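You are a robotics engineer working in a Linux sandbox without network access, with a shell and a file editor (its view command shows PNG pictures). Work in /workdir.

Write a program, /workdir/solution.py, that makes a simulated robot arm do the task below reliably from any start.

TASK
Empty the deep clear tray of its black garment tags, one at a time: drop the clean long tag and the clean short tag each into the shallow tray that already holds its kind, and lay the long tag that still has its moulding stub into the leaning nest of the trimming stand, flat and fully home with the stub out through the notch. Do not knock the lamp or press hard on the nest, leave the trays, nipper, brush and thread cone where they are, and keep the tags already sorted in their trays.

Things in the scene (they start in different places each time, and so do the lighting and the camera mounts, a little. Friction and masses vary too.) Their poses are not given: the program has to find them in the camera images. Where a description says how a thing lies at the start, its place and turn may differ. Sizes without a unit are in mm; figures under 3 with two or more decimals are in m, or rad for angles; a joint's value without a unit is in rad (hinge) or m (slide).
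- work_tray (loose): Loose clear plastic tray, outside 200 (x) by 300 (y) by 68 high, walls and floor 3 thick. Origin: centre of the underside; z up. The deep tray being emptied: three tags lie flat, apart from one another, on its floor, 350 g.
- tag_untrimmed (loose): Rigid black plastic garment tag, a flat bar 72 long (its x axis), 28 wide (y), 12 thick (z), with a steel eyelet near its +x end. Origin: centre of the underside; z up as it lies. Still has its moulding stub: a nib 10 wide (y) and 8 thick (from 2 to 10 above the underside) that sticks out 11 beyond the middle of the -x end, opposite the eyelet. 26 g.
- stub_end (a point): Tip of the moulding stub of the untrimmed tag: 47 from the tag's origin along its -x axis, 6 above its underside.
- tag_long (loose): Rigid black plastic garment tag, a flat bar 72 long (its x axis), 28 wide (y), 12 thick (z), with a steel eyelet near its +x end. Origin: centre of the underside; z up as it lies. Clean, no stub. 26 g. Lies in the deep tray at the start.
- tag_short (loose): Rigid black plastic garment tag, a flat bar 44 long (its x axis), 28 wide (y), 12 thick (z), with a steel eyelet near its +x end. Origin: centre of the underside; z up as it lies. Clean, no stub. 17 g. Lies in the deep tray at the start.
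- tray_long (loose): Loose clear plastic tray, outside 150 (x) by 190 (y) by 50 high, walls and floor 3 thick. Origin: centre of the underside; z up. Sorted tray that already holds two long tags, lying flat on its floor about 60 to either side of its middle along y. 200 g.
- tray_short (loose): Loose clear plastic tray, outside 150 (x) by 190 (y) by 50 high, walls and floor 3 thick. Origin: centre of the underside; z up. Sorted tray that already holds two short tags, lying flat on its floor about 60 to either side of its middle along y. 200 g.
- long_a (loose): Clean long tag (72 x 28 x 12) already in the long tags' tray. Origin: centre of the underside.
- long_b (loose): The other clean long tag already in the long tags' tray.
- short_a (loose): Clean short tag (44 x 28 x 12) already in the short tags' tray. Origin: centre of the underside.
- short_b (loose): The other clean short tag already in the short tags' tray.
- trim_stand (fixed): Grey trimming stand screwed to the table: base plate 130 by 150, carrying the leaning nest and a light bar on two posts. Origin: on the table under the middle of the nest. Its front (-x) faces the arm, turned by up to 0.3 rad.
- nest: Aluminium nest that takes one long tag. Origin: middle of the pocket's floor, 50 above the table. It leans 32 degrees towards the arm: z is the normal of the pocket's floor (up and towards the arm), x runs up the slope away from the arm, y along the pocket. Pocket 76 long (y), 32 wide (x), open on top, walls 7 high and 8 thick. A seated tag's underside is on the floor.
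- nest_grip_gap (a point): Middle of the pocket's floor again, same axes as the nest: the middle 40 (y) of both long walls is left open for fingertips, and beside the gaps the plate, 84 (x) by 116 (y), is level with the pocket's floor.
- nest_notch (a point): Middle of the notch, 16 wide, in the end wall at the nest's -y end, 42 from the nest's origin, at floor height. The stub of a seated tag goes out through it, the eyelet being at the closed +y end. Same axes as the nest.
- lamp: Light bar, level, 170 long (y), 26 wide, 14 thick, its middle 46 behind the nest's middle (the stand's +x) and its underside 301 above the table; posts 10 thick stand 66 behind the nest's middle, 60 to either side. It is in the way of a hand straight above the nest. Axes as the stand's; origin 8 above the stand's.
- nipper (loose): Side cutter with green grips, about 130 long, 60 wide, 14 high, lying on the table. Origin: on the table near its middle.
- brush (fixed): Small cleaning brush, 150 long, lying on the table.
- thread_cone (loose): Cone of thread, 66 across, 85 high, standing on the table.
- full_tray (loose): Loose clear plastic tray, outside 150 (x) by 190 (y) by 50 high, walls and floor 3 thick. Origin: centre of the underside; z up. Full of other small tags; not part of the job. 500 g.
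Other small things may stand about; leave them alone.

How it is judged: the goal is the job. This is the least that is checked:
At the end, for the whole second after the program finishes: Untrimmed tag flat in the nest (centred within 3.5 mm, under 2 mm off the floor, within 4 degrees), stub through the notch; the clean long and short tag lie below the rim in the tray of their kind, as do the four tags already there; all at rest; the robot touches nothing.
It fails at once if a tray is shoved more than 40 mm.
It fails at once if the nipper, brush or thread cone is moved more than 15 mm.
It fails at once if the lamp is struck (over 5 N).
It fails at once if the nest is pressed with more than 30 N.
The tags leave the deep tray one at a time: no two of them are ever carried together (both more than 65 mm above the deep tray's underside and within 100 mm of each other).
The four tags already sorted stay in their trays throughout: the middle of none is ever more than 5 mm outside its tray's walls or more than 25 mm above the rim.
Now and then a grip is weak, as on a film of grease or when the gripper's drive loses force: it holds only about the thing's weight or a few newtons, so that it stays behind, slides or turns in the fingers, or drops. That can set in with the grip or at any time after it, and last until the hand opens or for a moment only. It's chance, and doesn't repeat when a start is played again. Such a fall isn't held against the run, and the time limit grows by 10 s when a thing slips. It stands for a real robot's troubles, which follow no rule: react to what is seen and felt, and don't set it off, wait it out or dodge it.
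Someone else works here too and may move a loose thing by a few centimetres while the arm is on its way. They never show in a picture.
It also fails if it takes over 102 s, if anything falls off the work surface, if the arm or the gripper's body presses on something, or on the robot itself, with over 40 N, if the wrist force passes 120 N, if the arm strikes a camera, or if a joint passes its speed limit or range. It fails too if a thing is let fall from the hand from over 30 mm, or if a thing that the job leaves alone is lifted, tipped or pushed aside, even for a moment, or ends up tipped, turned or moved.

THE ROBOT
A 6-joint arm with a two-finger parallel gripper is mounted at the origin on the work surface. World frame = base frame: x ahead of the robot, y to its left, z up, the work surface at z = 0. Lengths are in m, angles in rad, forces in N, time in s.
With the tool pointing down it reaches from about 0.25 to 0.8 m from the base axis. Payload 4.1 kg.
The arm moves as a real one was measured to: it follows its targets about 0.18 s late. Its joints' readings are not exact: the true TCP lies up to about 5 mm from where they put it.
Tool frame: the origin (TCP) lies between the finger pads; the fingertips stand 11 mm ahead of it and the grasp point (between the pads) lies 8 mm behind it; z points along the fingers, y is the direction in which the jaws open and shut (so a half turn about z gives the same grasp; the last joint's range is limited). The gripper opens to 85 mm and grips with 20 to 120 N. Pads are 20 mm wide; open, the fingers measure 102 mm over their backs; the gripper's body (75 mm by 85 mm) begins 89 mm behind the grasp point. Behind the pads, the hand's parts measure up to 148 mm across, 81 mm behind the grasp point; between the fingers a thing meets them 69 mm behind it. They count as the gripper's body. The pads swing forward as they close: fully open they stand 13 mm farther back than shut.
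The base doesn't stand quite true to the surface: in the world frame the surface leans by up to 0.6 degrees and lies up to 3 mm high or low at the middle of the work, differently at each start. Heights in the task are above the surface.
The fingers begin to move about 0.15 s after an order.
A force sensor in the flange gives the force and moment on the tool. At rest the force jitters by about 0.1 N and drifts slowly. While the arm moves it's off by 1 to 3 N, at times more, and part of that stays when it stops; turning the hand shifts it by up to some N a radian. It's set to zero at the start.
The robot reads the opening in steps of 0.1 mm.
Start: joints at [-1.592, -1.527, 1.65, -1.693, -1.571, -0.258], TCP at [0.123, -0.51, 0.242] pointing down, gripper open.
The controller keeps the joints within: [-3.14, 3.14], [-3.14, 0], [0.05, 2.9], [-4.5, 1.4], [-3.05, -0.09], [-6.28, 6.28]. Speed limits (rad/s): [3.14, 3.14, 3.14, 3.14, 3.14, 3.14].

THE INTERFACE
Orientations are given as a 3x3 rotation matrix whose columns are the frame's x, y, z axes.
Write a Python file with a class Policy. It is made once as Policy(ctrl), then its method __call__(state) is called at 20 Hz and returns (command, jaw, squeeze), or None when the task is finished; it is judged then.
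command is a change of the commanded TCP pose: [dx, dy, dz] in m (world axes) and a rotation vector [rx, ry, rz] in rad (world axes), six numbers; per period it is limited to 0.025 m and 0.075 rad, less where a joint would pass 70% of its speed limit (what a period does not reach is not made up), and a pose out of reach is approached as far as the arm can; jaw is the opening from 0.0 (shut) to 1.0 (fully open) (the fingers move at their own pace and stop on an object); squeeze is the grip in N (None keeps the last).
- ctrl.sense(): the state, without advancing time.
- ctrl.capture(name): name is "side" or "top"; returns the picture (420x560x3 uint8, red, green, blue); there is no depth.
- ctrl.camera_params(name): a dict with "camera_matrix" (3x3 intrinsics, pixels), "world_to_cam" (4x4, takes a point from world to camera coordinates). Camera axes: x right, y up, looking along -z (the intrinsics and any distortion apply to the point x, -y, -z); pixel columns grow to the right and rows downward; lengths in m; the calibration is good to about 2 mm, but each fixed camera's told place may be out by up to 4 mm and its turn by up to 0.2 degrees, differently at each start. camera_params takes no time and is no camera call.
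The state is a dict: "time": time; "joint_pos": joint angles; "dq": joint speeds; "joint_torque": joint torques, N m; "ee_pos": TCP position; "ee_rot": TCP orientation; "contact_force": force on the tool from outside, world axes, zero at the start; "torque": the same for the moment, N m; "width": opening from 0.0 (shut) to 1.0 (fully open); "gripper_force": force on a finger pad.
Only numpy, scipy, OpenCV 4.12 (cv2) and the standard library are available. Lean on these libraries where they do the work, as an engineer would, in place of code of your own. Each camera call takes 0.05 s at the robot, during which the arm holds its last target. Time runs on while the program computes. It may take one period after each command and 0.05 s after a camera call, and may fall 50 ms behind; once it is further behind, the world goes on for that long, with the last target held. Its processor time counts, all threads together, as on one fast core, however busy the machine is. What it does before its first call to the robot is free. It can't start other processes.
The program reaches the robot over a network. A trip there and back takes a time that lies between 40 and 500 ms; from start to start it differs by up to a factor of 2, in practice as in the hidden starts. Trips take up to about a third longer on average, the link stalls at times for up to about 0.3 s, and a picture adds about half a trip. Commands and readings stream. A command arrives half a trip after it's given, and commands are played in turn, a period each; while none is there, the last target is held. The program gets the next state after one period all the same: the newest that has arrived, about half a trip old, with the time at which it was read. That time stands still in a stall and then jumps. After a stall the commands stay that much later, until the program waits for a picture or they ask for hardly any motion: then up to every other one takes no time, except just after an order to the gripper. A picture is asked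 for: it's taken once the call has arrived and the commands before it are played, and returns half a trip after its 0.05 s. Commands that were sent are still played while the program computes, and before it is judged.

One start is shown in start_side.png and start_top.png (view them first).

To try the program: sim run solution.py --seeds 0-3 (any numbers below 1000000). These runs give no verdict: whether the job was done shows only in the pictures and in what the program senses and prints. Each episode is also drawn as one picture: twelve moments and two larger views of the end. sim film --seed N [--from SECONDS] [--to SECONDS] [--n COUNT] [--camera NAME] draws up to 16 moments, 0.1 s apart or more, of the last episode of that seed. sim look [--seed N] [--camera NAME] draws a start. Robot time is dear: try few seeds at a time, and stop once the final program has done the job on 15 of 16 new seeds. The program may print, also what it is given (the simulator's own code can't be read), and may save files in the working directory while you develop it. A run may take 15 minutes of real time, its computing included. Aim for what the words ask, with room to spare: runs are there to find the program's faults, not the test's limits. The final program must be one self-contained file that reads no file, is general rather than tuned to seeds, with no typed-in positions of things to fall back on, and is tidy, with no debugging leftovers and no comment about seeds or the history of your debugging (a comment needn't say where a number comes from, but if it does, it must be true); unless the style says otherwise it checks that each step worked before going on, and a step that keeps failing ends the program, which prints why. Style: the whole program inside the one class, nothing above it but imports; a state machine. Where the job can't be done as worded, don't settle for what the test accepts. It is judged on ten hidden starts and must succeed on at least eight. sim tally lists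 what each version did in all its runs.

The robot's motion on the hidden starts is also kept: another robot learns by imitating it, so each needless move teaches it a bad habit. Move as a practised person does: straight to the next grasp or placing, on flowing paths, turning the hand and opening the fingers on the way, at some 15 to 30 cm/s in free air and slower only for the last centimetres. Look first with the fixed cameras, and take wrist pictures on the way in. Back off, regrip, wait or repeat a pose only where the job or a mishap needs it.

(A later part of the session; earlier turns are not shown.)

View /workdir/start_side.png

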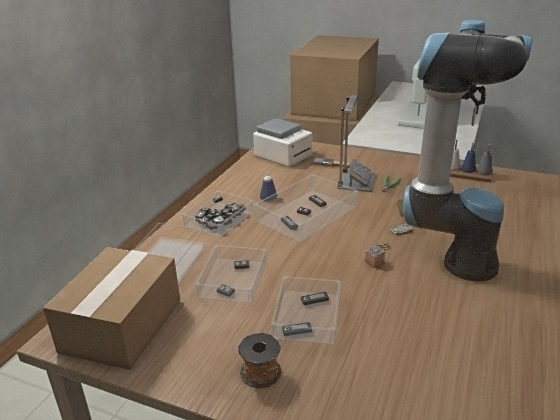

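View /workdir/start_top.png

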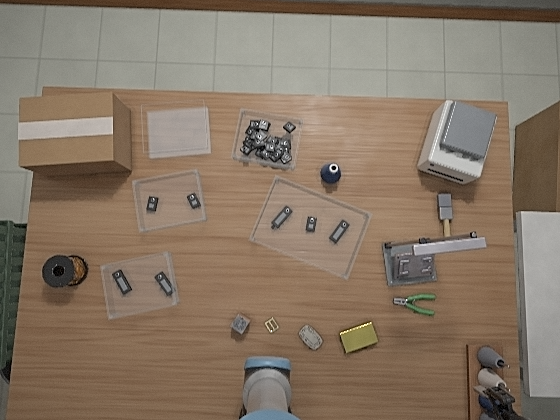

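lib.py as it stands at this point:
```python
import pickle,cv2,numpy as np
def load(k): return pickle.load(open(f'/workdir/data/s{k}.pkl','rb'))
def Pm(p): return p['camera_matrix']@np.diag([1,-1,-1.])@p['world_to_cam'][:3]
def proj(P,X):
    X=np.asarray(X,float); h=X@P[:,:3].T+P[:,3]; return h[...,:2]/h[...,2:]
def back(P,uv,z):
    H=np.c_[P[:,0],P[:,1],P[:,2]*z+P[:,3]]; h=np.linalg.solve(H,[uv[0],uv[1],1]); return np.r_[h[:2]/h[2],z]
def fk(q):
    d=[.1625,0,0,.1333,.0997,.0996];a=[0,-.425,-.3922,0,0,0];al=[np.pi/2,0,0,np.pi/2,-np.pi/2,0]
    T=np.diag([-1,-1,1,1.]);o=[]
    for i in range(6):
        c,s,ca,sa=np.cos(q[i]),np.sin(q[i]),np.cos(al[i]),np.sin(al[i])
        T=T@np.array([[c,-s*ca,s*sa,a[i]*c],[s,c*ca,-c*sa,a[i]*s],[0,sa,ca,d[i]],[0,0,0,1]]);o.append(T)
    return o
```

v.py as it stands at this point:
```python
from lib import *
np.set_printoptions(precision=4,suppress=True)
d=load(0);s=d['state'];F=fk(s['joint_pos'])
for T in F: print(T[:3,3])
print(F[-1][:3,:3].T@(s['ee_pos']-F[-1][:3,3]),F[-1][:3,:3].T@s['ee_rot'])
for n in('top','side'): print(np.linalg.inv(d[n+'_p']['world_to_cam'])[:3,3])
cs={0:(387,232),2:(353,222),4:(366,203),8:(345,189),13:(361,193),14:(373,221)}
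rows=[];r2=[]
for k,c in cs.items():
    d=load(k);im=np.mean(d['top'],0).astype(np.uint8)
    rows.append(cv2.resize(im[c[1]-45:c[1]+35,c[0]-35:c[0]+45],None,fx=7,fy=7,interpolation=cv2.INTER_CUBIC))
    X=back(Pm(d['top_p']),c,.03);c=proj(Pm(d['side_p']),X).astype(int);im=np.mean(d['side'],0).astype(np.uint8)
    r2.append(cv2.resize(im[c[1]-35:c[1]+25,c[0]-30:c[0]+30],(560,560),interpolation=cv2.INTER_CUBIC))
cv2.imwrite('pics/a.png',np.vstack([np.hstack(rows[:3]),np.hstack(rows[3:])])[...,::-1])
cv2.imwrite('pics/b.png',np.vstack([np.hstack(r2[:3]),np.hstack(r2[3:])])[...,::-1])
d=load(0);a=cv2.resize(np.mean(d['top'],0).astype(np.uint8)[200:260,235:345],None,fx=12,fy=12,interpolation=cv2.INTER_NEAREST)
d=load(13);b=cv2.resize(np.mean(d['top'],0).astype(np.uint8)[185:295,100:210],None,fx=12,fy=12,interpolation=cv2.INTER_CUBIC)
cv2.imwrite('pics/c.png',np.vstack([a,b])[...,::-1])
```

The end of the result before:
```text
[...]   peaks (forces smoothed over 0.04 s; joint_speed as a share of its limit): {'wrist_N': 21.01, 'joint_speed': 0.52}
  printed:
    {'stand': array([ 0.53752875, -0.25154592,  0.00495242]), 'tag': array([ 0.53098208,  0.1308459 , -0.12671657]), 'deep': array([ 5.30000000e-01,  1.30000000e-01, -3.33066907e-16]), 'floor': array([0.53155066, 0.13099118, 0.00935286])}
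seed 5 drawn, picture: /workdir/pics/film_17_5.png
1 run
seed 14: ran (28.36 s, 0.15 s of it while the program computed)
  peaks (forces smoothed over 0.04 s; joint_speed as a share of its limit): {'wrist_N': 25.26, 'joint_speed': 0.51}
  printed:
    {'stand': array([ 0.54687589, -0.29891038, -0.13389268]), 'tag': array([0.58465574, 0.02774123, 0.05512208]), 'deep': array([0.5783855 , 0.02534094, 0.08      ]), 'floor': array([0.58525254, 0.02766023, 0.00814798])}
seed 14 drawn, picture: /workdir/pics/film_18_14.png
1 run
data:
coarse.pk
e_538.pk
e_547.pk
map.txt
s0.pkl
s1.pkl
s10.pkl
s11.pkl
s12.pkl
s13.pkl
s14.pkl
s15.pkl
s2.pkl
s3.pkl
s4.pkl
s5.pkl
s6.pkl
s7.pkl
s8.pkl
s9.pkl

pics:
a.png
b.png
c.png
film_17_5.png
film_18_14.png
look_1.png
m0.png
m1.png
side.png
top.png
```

```bash
cd /workdir; cat > v.py <<'E'
from lib import *
np.set_printoptions(precision=1,suppress=True,linewidth=200)
rows=[]
for f in (538,547):
    log,pics,info=pickle.load(open(f'data/e_{f}.pk','rb'))
    for n in ('top','side'):
        r=[]
        for t in 'abcd':
            im,p,_,_=pics[t+n];c=proj(Pm(p),np.r_[info['stand'][:2],.07]).astype(int)
            r.append(cv2.resize(im[c[1]-30:c[1]+30,c[0]-30:c[0]+30],None,fx=7,fy=7,interpolation=cv2.INTER_CUBIC))
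        rows.append(np.hstack(r))
    if f==538:
      for i,(p,j,s) in enumerate(log):
        if (abs(p[2]-.01)<.008 or i>len(log)-175) and i%2==0: print(i,round(s['time'],2),p[:3]*1000,(s['ee_pos']-p[:3])*1000,s['contact_force'],s['torque']*100,j,round(s['width']*85,1),round(s['gripper_force'],1))
cv2.imwrite('pics/a.png',np.vstack(rows)[...,::-1])
rows=[]
for f in (538,547):
    log,pics,info=pickle.load(open(f'data/e_{f}.pk','rb'));r=[]
    for t in ('htop','hside','fside'):
        im,p,_,_=pics[t];c=proj(Pm(p),np.r_[info['tag'][:2],.07]).astype(int)
        r.append(cv2.resize(im[c[1]-70:c[1]+70,c[0]-70:c[0]+70],None,fx=4,fy=4,interpolation=cv2.INTER_CUBIC))
    rows.append(np.hstack(r))
cv2.imwrite('pics/b.png',np.vstack(rows)[...,::-1])
E
python3 v.py
```

View /workdir/pics/a.png

View /workdir/pics/b.png

View /workdir/pics/film_17_5.png

```text
128 7.18 [531.  130.8  17.8] [-0.   0.   1.5] [-2.3 -3.2 -0. ] [-21.2  13.   14.4] 0.046 46.0 0.0
130 7.28 [531.  130.8  17.2] [-0.   0.   1.5] [-2.2 -3.8 -0.1] [-21.8  13.6  14. ] 0.046 46.0 0.0
132 7.38 [531.  130.8  16.7] [-0.   0.   1.4] [-2.  -3.5  0. ] [-21.   13.3  12.8] 0.046 46.0 0.0
134 7.48 [531.  130.8  16.2] [-0.   0.   1.5] [-1.9 -3.1  0.3] [-19.5  14.   13.5] 0.046 46.0 0.0
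136 7.58 [531.  130.8  15.7] [-0.  -0.   1.5] [-2.  -3.3  0.1] [-18.9  12.4  11.4] 0.046 46.0 0.0
138 7.68 [531.  130.8  15.2] [-0.   0.   1.5] [-2.3 -3.2 -0.1] [-19.6  13.8  13.9] 0.046 46.0 0.0
140 7.78 [531.  130.8  14.7] [-0.   0.   1.5] [-1.8 -3.4  0. ] [-19.5  15.1  14. ] 0.046 46.0 0.0
142 7.88 [531.  130.8  14.2] [-0.  -0.   1.5] [-1.7 -3.1  0.1] [-20.4  13.9  13. ] 0.046 46.0 0.0
144 7.98 [531.  130.8  13.7] [-0.   0.   1.5] [-2.2 -3.1 -0. ] [-18.7  14.1  12.5] 0.046 46.0 0.0
146 8.08 [531.  130.8  13.2] [-0.   0.   1.5] [-2.  -3.3  0.2] [-17.1  14.1  12.4] 0.046 46.0 0.0
148 8.18 [531.  130.8  12.7] [-0.   0.   1.5] [-2.1 -3.4  0.3] [-16.5  15.6  12.8] 0.046 46.0 0.0
150 8.28 [531.  130.8  12.2] [ 0.  -0.   1.5] [-2.2 -3.   0.2] [-18.3  14.4  13.3] 0.046 46.0 0.0
152 8.38 [531.  130.8  11.7] [-0.   0.   1.5] [-1.8 -2.8  0. ] [-19.6  13.8  11.6] 0.046 46.0 0.0
154 8.48 [531.  130.8  11.2] [-0.   0.   1.5] [-1.9 -3.   0.3] [-17.9  11.9  12.2] 0.046 46.0 0.0
156 8.58 [531.  130.8  10.7] [-0.   0.   1.4] [-1.4 -2.8  0.3] [-17.4  12.   12. ] 0.046 46.0 0.0
158 8.68 [531.  130.8  10.2] [-0.   0.   1.5] [-1.4 -3.   0.1] [-16.5  11.1  10.7] 0.046 46.0 0.0
160 8.78 [531.  130.8   9.7] [0.  0.  1.5] [-1.9 -3.   0.6] [-18.2  14.1  12.2] 0.046 46.0 0.0
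162 8.88 [531.  130.8   9.2] [-0.  -0.   1.5] [-1.9 -3.1  0.7] [-18.3  13.8  12.2] 0.046 46.0 0.0
164 8.98 [531.  130.8   8.7] [-0.   0.   1.5] [-1.9 -3.3  0.3] [-18.7  13.   12.4] 0.046 46.0 0.0
166 9.08 [531.  130.8   8.2] [-0.   0.   1.5] [-2.1 -3.   0.6] [-16.8  13.4  12.5] 0.046 46.0 0.1
168 9.18 [531.  130.8   8.2] [0.1 0.1 1.2] [-6.5 -3.3 11.4] [  0.3 152.   22.9] 0.046 46.0 5.5
170 9.28 [531.  130.8   8.2] [0.3 0.1 1.1] [-7.8 -3.5 16.8] [ 11.3 190.5  27.4] 0.046 46.0 8.1
172 9.38 [531.  130.8   8.2] [0.4 0.1 1.1] [-8.7 -3.4 19.6] [ 14.  211.6  27.6] 0.046 46.0 9.4
174 9.48 [531.  130.8   8.2] [0.6 0.1 1.1] [-8.9 -3.8 20.3] [ 14.4 218.2  29. ] 0.046 46.0 9.7
176 9.58 [531.  130.8   8.2] [0.5 0.2 1.1] [-9.2 -3.7 20.4] [ 14.8 219.7  28.7] 0.046 46.0 9.8
178 9.68 [531.  130.8   8.2] [0.5 0.2 1.1] [-8.8 -3.9 20.4] [ 14.9 220.3  29.4] 0.046 46.0 9.9
180 9.78 [531.  130.8   8.2] [0.6 0.1 1.1] [-8.7 -3.8 20.4] [ 15.3 220.5  28.4] 0.046 46.0 9.9
182 9.88 [531.  130.8   8.2] [0.6 0.1 1.1] [-8.9 -3.5 20.6] [ 15.1 221.2  28.5] 0.046 46.0 9.9
184 9.98 [531.  130.8   8.2] [0.6 0.1 1.1] [-8.8 -3.8 20.5] [ 15.  220.2  28.6] 0.046 46.0 9.9
186 10.08 [531.  130.8   8.2] [0.6 0.2 1.1] [-8.9 -3.9 20.4] [ 14.3 221.   28.2] 0.046 46.0 9.9
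188 10.35 [531.  130.8   8.3] [0.5 0.1 1. ] [-8.9 -3.5 20.5] [ 15.6 221.   28.8] 0.046 46.0 9.9
190 10.45 [531.  130.8   9.2] [0.5 0.2 0.1] [-8.7 -3.6 20.4] [ 14.1 220.5  28.7] 0.046 46.0 9.9
192 10.55 [531.  130.8  11.1] [ 0.5  0.2 -1.8] [-8.4 -3.7 19.6] [ 11.7 207.1  28.7] 0.046 46.0 9.4
194 10.65 [531.  130.8  12.5] [ 0.5  0.1 -3. ] [-4.3 -3.4  9.7] [-5.7 82.7 17.9] 0.046 46.0 4.6
196 10.75 [531.  130.8  12.9] [ 0.1 -0.  -2.9] [-1.9 -3.3  0.5] [-17.8  14.9  12.6] 0.046 46.0 0.0
198 10.85 [531.  130.8  12.9] [-0.  -0.  -1.7] [-1.8 -2.9  0.7] [-16.6  14.4  12.9] 0 46.0 0.0
200 10.95 [531.  130.8  12.9] [ 0.   0.  -0.6] [-1.7 -3.1  0.4] [-18.   12.1  12.2] 0 46.0 0.0
202 11.05 [531.  130.8  12.9] [ 0.   0.  -0.2] [-1.6 -3.2  0.4] [-19.7  12.5  12.8] 0 46.0 0.0
204 11.15 [531.  130.8  12.9] [ 0.   0.  -0.1] [-1.9 -3.1 -0.4] [-18.7  10.8  12. ] 0 36.4 0.0
206 11.25 [531.  130.8  12.9] [0.3 0.  0.3] [-2.4 -2.8  3.1] [-8.2 31.4 11.9] 0 25.5 31.9
208 11.35 [531.  130.8  12.9] [0.2 0.  0.3] [-1.7 -2.9  3.8] [-13.1  14.6  11.2] 0 25.5 31.9
210 11.45 [531.  130.8  12.9] [0.2 0.  0.3] [-1.9 -2.8  3.6] [-12.9  15.   12.4] 0 25.5 31.9
212 11.55 [531.  130.8  12.9] [0.2 0.  0.3] [-1.7 -3.1  3.3] [-12.7  14.3  11.9] 0 25.5 31.9
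214 11.65 [531.  130.8  12.9] [0.2 0.  0.3] [-1.2 -3.   3.5] [-12.2  14.2  12.6] 0 25.5 31.9
216 11.75 [531.  130.8  12.9] [0.2 0.  0.3] [-2.1 -3.1  3.4] [-13.1  14.4  11.8] 0 25.5 31.9
218 11.85 [531.  130.8  12.9] [0.2 0.  0.3] [-1.8 -2.9  3.7] [-13.3  14.3  12.1] 0 25.5 31.9
220 11.95 [531.  130.8  12.9] [0.2 0.  0.3] [-1.9 -3.   3.3] [-13.6  13.6  12.4] 0 25.5 31.9
222 12.05 [531.  130.8  12.9] [0.3 0.  0.3] [-1.8 -2.9  3.7] [-13.1  14.5  11.6] 0 25.5 31.9
224 12.32 [531.  130.8  14.3] [ 0.2  0.1 -1.2] [-1.7 -2.9  3.4] [-14.4  13.9  12.2] 0 25.5 31.9
356 19.6 [ 524.2 -251.6   71.4] [-0.7 -0.   1. ] [-1.7 -6.5 -0.6] [-44.8 106.2  -5.7] 0 25.5 31.6
358 19.7 [ 524.4 -251.6   71. ] [-0.6  0.   1. ] [-1.6 -6.4 -0.5] [-44.3 104.5  -6. ] 0 25.5 31.6
360 19.8 [ 524.6 -251.6   70.7] [-0.6  0.   1. ] [-1.1 -6.1  0.1] [-44.7 105.7  -5. ] 0 25.5 31.6
362 19.9 [ 524.8 -251.6   70.4] [-0.6  0.   1. ] [-1.8 -6.4 -0.6] [-44.9 106.2  -6. ] 0 25.5 31.6
364 20.0 [ 525.  -251.6   70. ] [-0.6  0.   1. ] [-1.5 -6.3 -0.4] [-44.8 106.1  -6.6] 0 25.5 31.6
366 20.1 [ 525.2 -251.6   69.7] [-0.7  0.   1. ] [-2.  -6.3 -0.5] [-43.7 107.7  -6.1] 0 25.5 31.6
368 20.2 [ 525.4 -251.6   69.3] [-0.7  0.   0.9] [-2.1 -6.2 -0.3] [-43.5 106.9  -6.2] 0 25.5 31.6
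370 20.3 [ 525.7 -251.6   69. ] [-0.7  0.   1. ] [-2.2 -6.4 -0.5] [-43.8 108.9  -6.1] 0 25.5 31.6
372 20.4 [ 525.9 -251.6   68.7] [-0.7  0.   0.9] [-1.8 -6.4 -0.5] [-44.7 108.5  -6.5] 0 25.5 31.6
374 20.5 [ 526.1 -251.6   68.3] [-0.7  0.   0.9] [-1.8 -6.5 -0.8] [-42.9 106.5  -5.9] 0 25.5 31.6
376 20.6 [ 526.3 -251.6   68. ] [-0.7 -0.   1. ] [-1.7 -6.4 -0.7] [-44.5 105.6  -5.7] 0 25.5 31.6
378 20.7 [ 526.5 -251.6   67.6] [-0.6  0.   1. ] [-1.7 -6.7 -0.8] [-45.5 108.1  -6.5] 0 25.5 31.6
380 20.8 [ 526.7 -251.6   67.3] [-0.7  0.   1. ] [-2.1 -6.5 -0.6] [-44.7 109.5  -6.6] 0 25.5 31.6
382 20.9 [ 526.9 -251.6   67. ] [-0.7  0.   1. ] [-2.1 -6.6 -0.7] [-46.2 108.4  -6.9] 0 25.5 31.6
384 21.0 [ 527.1 -251.6   66.6] [-0.6  0.   1. ] [-2.1 -6.6 -0.5] [-46.1 108.2  -7. ] 0 25.5 31.6
386 21.1 [ 527.4 -251.6   66.3] [-0.6  0.   1. ] [-2.  -6.6 -0.2] [-45.  106.4  -5.7] 0 25.5 31.6
388 21.2 [ 527.6 -251.6   65.9] [-0.7  0.   1. ] [-1.5 -7.  -0.4] [-47.8 107.   -5.5] 0 25.5 31.6
390 21.3 [ 527.8 -251.6   65.6] [-0.6 -0.   1. ] [-1.4 -6.6 -0.4] [-46.8 105.3  -6.3] 0 25.5 31.6
392 21.4 [ 528.  -251.6   65.3] [-0.6  0.   1. ] [-1.6 -6.3 -0.5] [-44.9 105.5  -5.5] 0 25.5 31.6
394 21.5 [ 528.2 -251.6   64.9] [-0.6  0.   1. ] [-1.7 -6.2 -0.3] [-44.6 105.1  -5.2] 0 25.5 31.6
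396 21.6 [ 528.4 -251.6   64.6] [-0.7  0.1  1. ] [-1.9 -6.5 -0.1] [-44.8 105.4  -4.7] 0 25.5 31.6
398 21.7 [ 528.6 -251.6   64.2] [-0.6  0.   1. ] [-1.6 -6.6 -0.7] [-43.6 104.9  -4. ] 0 25.5 31.6
400 21.8 [ 528.8 -251.6   63.9] [-0.7  0.   1. ] [-1.4 -6.2 -0.5] [-42.  106.2  -6.3] 0 25.5 31.6
402 21.9 [ 529.1 -251.6   63.6] [-0.7  0.   1. ] [-1.6 -6.2 -0.8] [-42.  107.   -5.6] 0 25.5 31.6
404 22.0 [ 529.3 -251.6   63.2] [-0.6  0.   1. ] [-1.6 -6.5 -0.7] [-42.4 106.2  -5.3] 0 25.5 31.6
406 22.1 [ 529.5 -251.6   62.9] [-0.7  0.   1. ] [-1.4 -6.3 -0.8] [-42.4 106.5  -5.9] 0 25.5 31.6
408 22.2 [ 529.7 -251.6   62.6] [-0.7 -0.   0.9] [-1.5 -6.2 -1. ] [-42.  105.7  -6.2] 0 25.5 31.6
410 22.3 [ 529.9 -251.6   62.2] [-0.6  0.   1. ] [-1.6 -5.8 -1. ] [-41.  106.2  -5.9] 0 25.5 31.6
412 22.4 [ 530.1 -251.6   61.9] [-0.7  0.   1. ] [-2.  -6.1 -0.6] [-43.1 106.4  -5.7] 0 25.5 31.6
414 22.5 [ 530.3 -251.6   61.5] [-0.7  0.   0.9] [-2.  -6.3 -0.5] [-43.  107.5  -6.1] 0 25.5 31.6
416 22.6 [ 530.5 -251.6   61.2] [-0.6  0.   1. ] [-2.  -6.2 -0.3] [-43.2 109.4  -6.1] 0 25.5 31.6
418 22.7 [ 530.7 -251.6   60.9] [-0.6 -0.   1. ] [-2.1 -6.1 -0.7] [-40.8 107.7  -6.8] 0 25.5 31.6
420 22.8 [ 531.  -251.6   60.5] [-0.7  0.   1. ] [-2.  -6.1 -0.6] [-41.9 108.1  -6.4] 0 25.5 31.6
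422 22.9 [ 531.2 -251.6   60.2] [-0.7  0.   0.9] [-2.  -6.3 -0.7] [-42.5 107.3  -6.5] 0 25.5 31.6
424 23.0 [ 531.4 -251.6   59.8] [-0.7  0.   1. ] [-1.9 -6.2 -1. ] [-42.  107.9  -5.7] 0 25.5 31.6
426 23.1 [ 531.6 -251.6   59.5] [-0.7  0.   0.9] [-1.9 -6.2 -1.2] [-41.5 107.7  -5.9] 0 25.5 31.6
428 23.2 [ 531.8 -251.6   59.2] [-0.7  0.   1. ] [-2.2 -6.4 -1. ] [-43.4 107.8  -6.6] 0 25.5 31.6
430 23.3 [ 532.  -251.6   58.8] [-0.7  0.   1. ] [-2.3 -6.3 -0.7] [-43.  109.5  -7.2] 0 25.5 31.6
432 23.4 [ 532.2 -251.6   58.5] [-0.6 -0.   1. ] [-2.2 -6.5 -0.4] [-44.2 108.9  -6.3] 0 25.5 31.6
434 23.5 [ 532.4 -251.6   58.1] [-0.7  0.   1. ] [-1.8 -6.3 -0.4] [-44.2 109.1  -6.8] 0 25.5 31.6
436 23.6 [ 532.7 -251.6   57.8] [-0.6 -0.   1. ] [-2.3 -6.4 -0.7] [-43.9 109.1  -7.4] 0 25.5 31.6
438 23.7 [ 532.9 -251.6   57.5] [-0.6  0.   1. ] [-2.4 -6.8 -0.9] [-44.4 109.4  -7.7] 0 25.5 31.6
440 23.8 [ 533.1 -251.6   57.1] [-0.7  0.   0.9] [-2.  -6.8 -0.8] [-45.5 109.   -6.3] 0 25.5 31.6
442 23.9 [ 533.3 -251.6   56.8] [-0.6  0.   1. ] [-2.  -6.6 -0.8] [-46.6 108.5  -6.6] 0 25.5 31.6
444 24.0 [ 533.5 -251.6   56.4] [-0.6  0.   1. ] [-2.1 -6.7 -1.2] [-45.2 109.1  -7.4] 0 25.5 31.6
446 24.1 [ 533.7 -251.6   56.1] [-0.6  0.   1. ] [-2.4 -6.8 -1. ] [-46.8 110.7  -8.1] 0 25.5 31.6
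448 24.2 [ 533.9 -251.6   55.8] [-0.6  0.   1. ] [-2.5 -6.8 -0.7] [-47.1 109.8  -6.6] 0 25.5 31.6
450 24.3 [ 534.1 -251.6   55.4] [-0.7  0.   1. ] [-2.3 -6.6 -0.7] [-46.  109.7  -7.8] 0 25.5 31.6
452 24.4 [ 534.3 -251.6   55.1] [-0.6  0.   1. ] [-2.4 -6.2 -1.1] [-44.1 110.6  -6.2] 0 25.5 31.6
454 24.5 [ 534.6 -251.6   54.7] [-0.6  0.   1. ] [-2.4 -6.3 -0.9] [-43.9 110.9  -8.1] 0 25.5 31.6
456 24.6 [ 534.8 -251.6   54.4] [-0.7  0.   1. ] [-2.5 -6.5 -1. ] [-43.2 111.   -7.8] 0 25.5 31.6
458 24.7 [ 534.9 -251.6   54.2] [-0.5  0.   0.8] [-3.1 -6.5 -0.1] [-42.  115.8  -5.3] 0 25.5 31.7
460 24.8 [ 534.9 -251.6   54.2] [-0.3 -0.1  0.6] [-5.2 -6.3  2.4] [-26.9 128.9   5.9] 0 25.5 32.0
462 24.9 [ 534.9 -251.6   54.2] [-0.1 -0.1  0.5] [-6.6 -6.2  5.4] [-15.5 123.9  12.7] 0 25.5 32.3
464 25.0 [ 534.9 -251.6   54.2] [ 0.1 -0.2  0.5] [-7.8 -5.9  6.3] [ -9.8 122.9  16. ] 0 25.5 32.5
466 25.1 [ 534.9 -251.6   54.2] [ 0.1 -0.2  0.5] [-8.4 -5.9  7. ] [ -4.9 126.4  18.9] 0 25.5 32.5
468 25.2 [ 534.9 -251.6   54.2] [ 0.1 -0.2  0.5] [-8.4 -5.8  7.3] [ -3.3 129.   20. ] 0 25.5 32.5
470 25.3 [ 534.9 -251.6   54.2] [ 0.1 -0.2  0.5] [-8.2 -5.9  7.3] [ -3.3 127.8  19.8] 0 25.5 32.5
472 25.4 [ 534.9 -251.6   54.2] [ 0.1 -0.2  0.5] [-8.5 -5.9  7.2] [ -2.9 128.8  20.7] 0 25.5 32.5
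474 25.5 [ 534.9 -251.6   54.2] [ 0.1 -0.3  0.5] [-8.4 -5.8  7.1] [ -3.7 128.5  19.1] 0 25.5 32.5
476 25.6 [ 534.9 -251.6   54.2] [ 0.1 -0.3  0.5] [-8.4 -6.   7.2] [ -3.3 129.1  20.3] 0 25.5 32.5
478 25.7 [ 534.9 -251.6   54.2] [ 0.1 -0.2  0.5] [-8.5 -5.7  7.2] [ -3.8 127.2  19.8] 0.042 25.5 32.5
480 26.14 [ 534.9 -251.6   54.2] [ 0.1 -0.2  0.5] [-8.3 -5.8  7.2] [ -3.7 128.5  20.2] 0.042 25.5 32.5
482 26.24 [ 534.9 -251.6   54.2] [ 0.1 -0.3  0.5] [-8.4 -5.6  7.1] [ -3.4 128.2  20.5] 0.042 25.5 32.5
484 26.34 [ 534.9 -251.6   54.2] [ 0.  -0.1  0.2] [-1.9 -6.4 -0.6] [-43.9 102.8  -7.2] 0.042 35.2 0.0
486 26.44 [ 534.9 -251.6   54.2] [-0.  0.  0.] [-1.7 -6.4 -0.7] [-43.9 102.9  -6. ] 0.042 42.0 0.0
488 26.54 [ 534.9 -251.6   54.2] [-0.  0. -0.] [-1.7 -6.4 -0.5] [-43.7 103.   -5.9] 0.042 42.0 0.0
490 26.64 [ 534.9 -251.6   54.2] [-0. -0. -0.] [-1.7 -6.3 -0.8] [-43.9 102.3  -5.3] 0.042 42.0 0.0
492 26.74 [ 534.9 -251.6   54.2] [-0.  0.  0.] [-1.5 -6.5 -0.5] [-43.4 102.   -6.6] 0.042 42.0 0.0
494 26.84 [ 534.9 -251.6   54.2] [-0.  0. -0.] [-1.5 -6.4 -0.5] [-44.3 102.6  -5.3] 0.042 42.0 0.0
496 26.94 [ 534.9 -251.6   54.2] [-0.  0. -0.] [-1.8 -6.4 -0.9] [-43.  102.1  -6.5] 0.042 42.0 0.0
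498 27.04 [ 534.9 -251.6   54.2] [-0. -0. -0.] [-1.8 -6.4 -0.5] [-43.5 103.1  -5.5] 0.042 42.0 0.0
500 27.14 [ 534.5 -251.6   54.9] [ 0.4 -0.  -0.6] [-1.5 -6.2 -0.7] [-43.7 102.   -5.7] 0.042 42.0 0.0
502 27.24 [ 532.4 -251.6   58.2] [ 2.4  0.  -4. ] [-1.5 -6.5 -0.5] [-43.6 103.   -6.6] 0.042 42.0 0.0
504 27.34 [ 528.2 -251.6   65. ] [  6.5   0.  -10.5] [-1.7 -6.1 -0.6] [-43.2 101.8  -6.2] 0.042 42.0 0.0
506 27.44 [ 523.  -251.6   73.3] [ 10.8   0.1 -17.4] [-1.8 -6.2 -1.4] [-43.  103.1  -6.2] 0.042 42.0 0.0
508 27.54 [ 517.7 -251.6   81.8] [ 13.5   0.1 -22. ] [-1.5 -6.2 -1.1] [-41.4 101.1  -6.4] 0.042 42.0 0.0
510 27.64 [ 512.4 -251.7   90.3] [ 14.9   0.1 -23.9] [-1.9 -6.1 -0.8] [-44.5 103.3  -6.4] 0.042 42.0 0.0
512 27.74 [ 507.1 -251.7   98.8] [ 15.4   0.  -24.6] [-1.7 -6.7 -0.9] [-41.3 103.5  -4.8] 0.042 42.0 0.0
514 27.84 [ 501.8 -251.7  107.2] [ 15.6  -0.  -24.8] [-2.  -6.4 -1.5] [-43.8 105.   -6.9] 0.042 42.0 0.0
516 27.94 [ 496.5 -251.7  115.7] [ 15.6  -0.  -24.9] [-1.4 -6.2 -1. ] [-42.2 101.8  -5.5] 0.042 42.0 0.0
518 28.04 [ 491.2 -251.8  124.2] [ 15.6  -0.  -24.9] [-2.6 -6.4  0. ] [-43.5 104.   -6.4] 0.042 42.0 0.0
520 28.14 [ 485.9 -251.8  132.6] [ 15.6  -0.1 -24.9] [-2.2 -6.  -1.1] [-40.3 105.3  -6.2] 0.042 42.0 0.0
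522 28.24 [ 481.2 -251.8  140.1] [ 14.9  -0.1 -23.9] [-1.5 -6.  -0.9] [-41.6 100.8  -4.3] 0.042 42.0 0.0
524 28.34 [ 478.5 -251.8  144.5] [ 12.4  -0.1 -19.8] [-1.1 -6.3 -0.7] [-42.  102.6  -5.8] 0.042 42.0 0.0
526 28.44 [ 477.7 -251.8  145.8] [  8.2  -0.1 -13. ] [-1.4 -6.6 -0.7] [-43.7 102.4  -6.6] 0.042 42.0 0.0
528 28.54 [ 477.6 -251.8  145.8] [ 4.2 -0.2 -6.5] [-1.9 -5.9 -0.5] [-41.2 101.7  -5.6] 0.042 42.0 0.0
```

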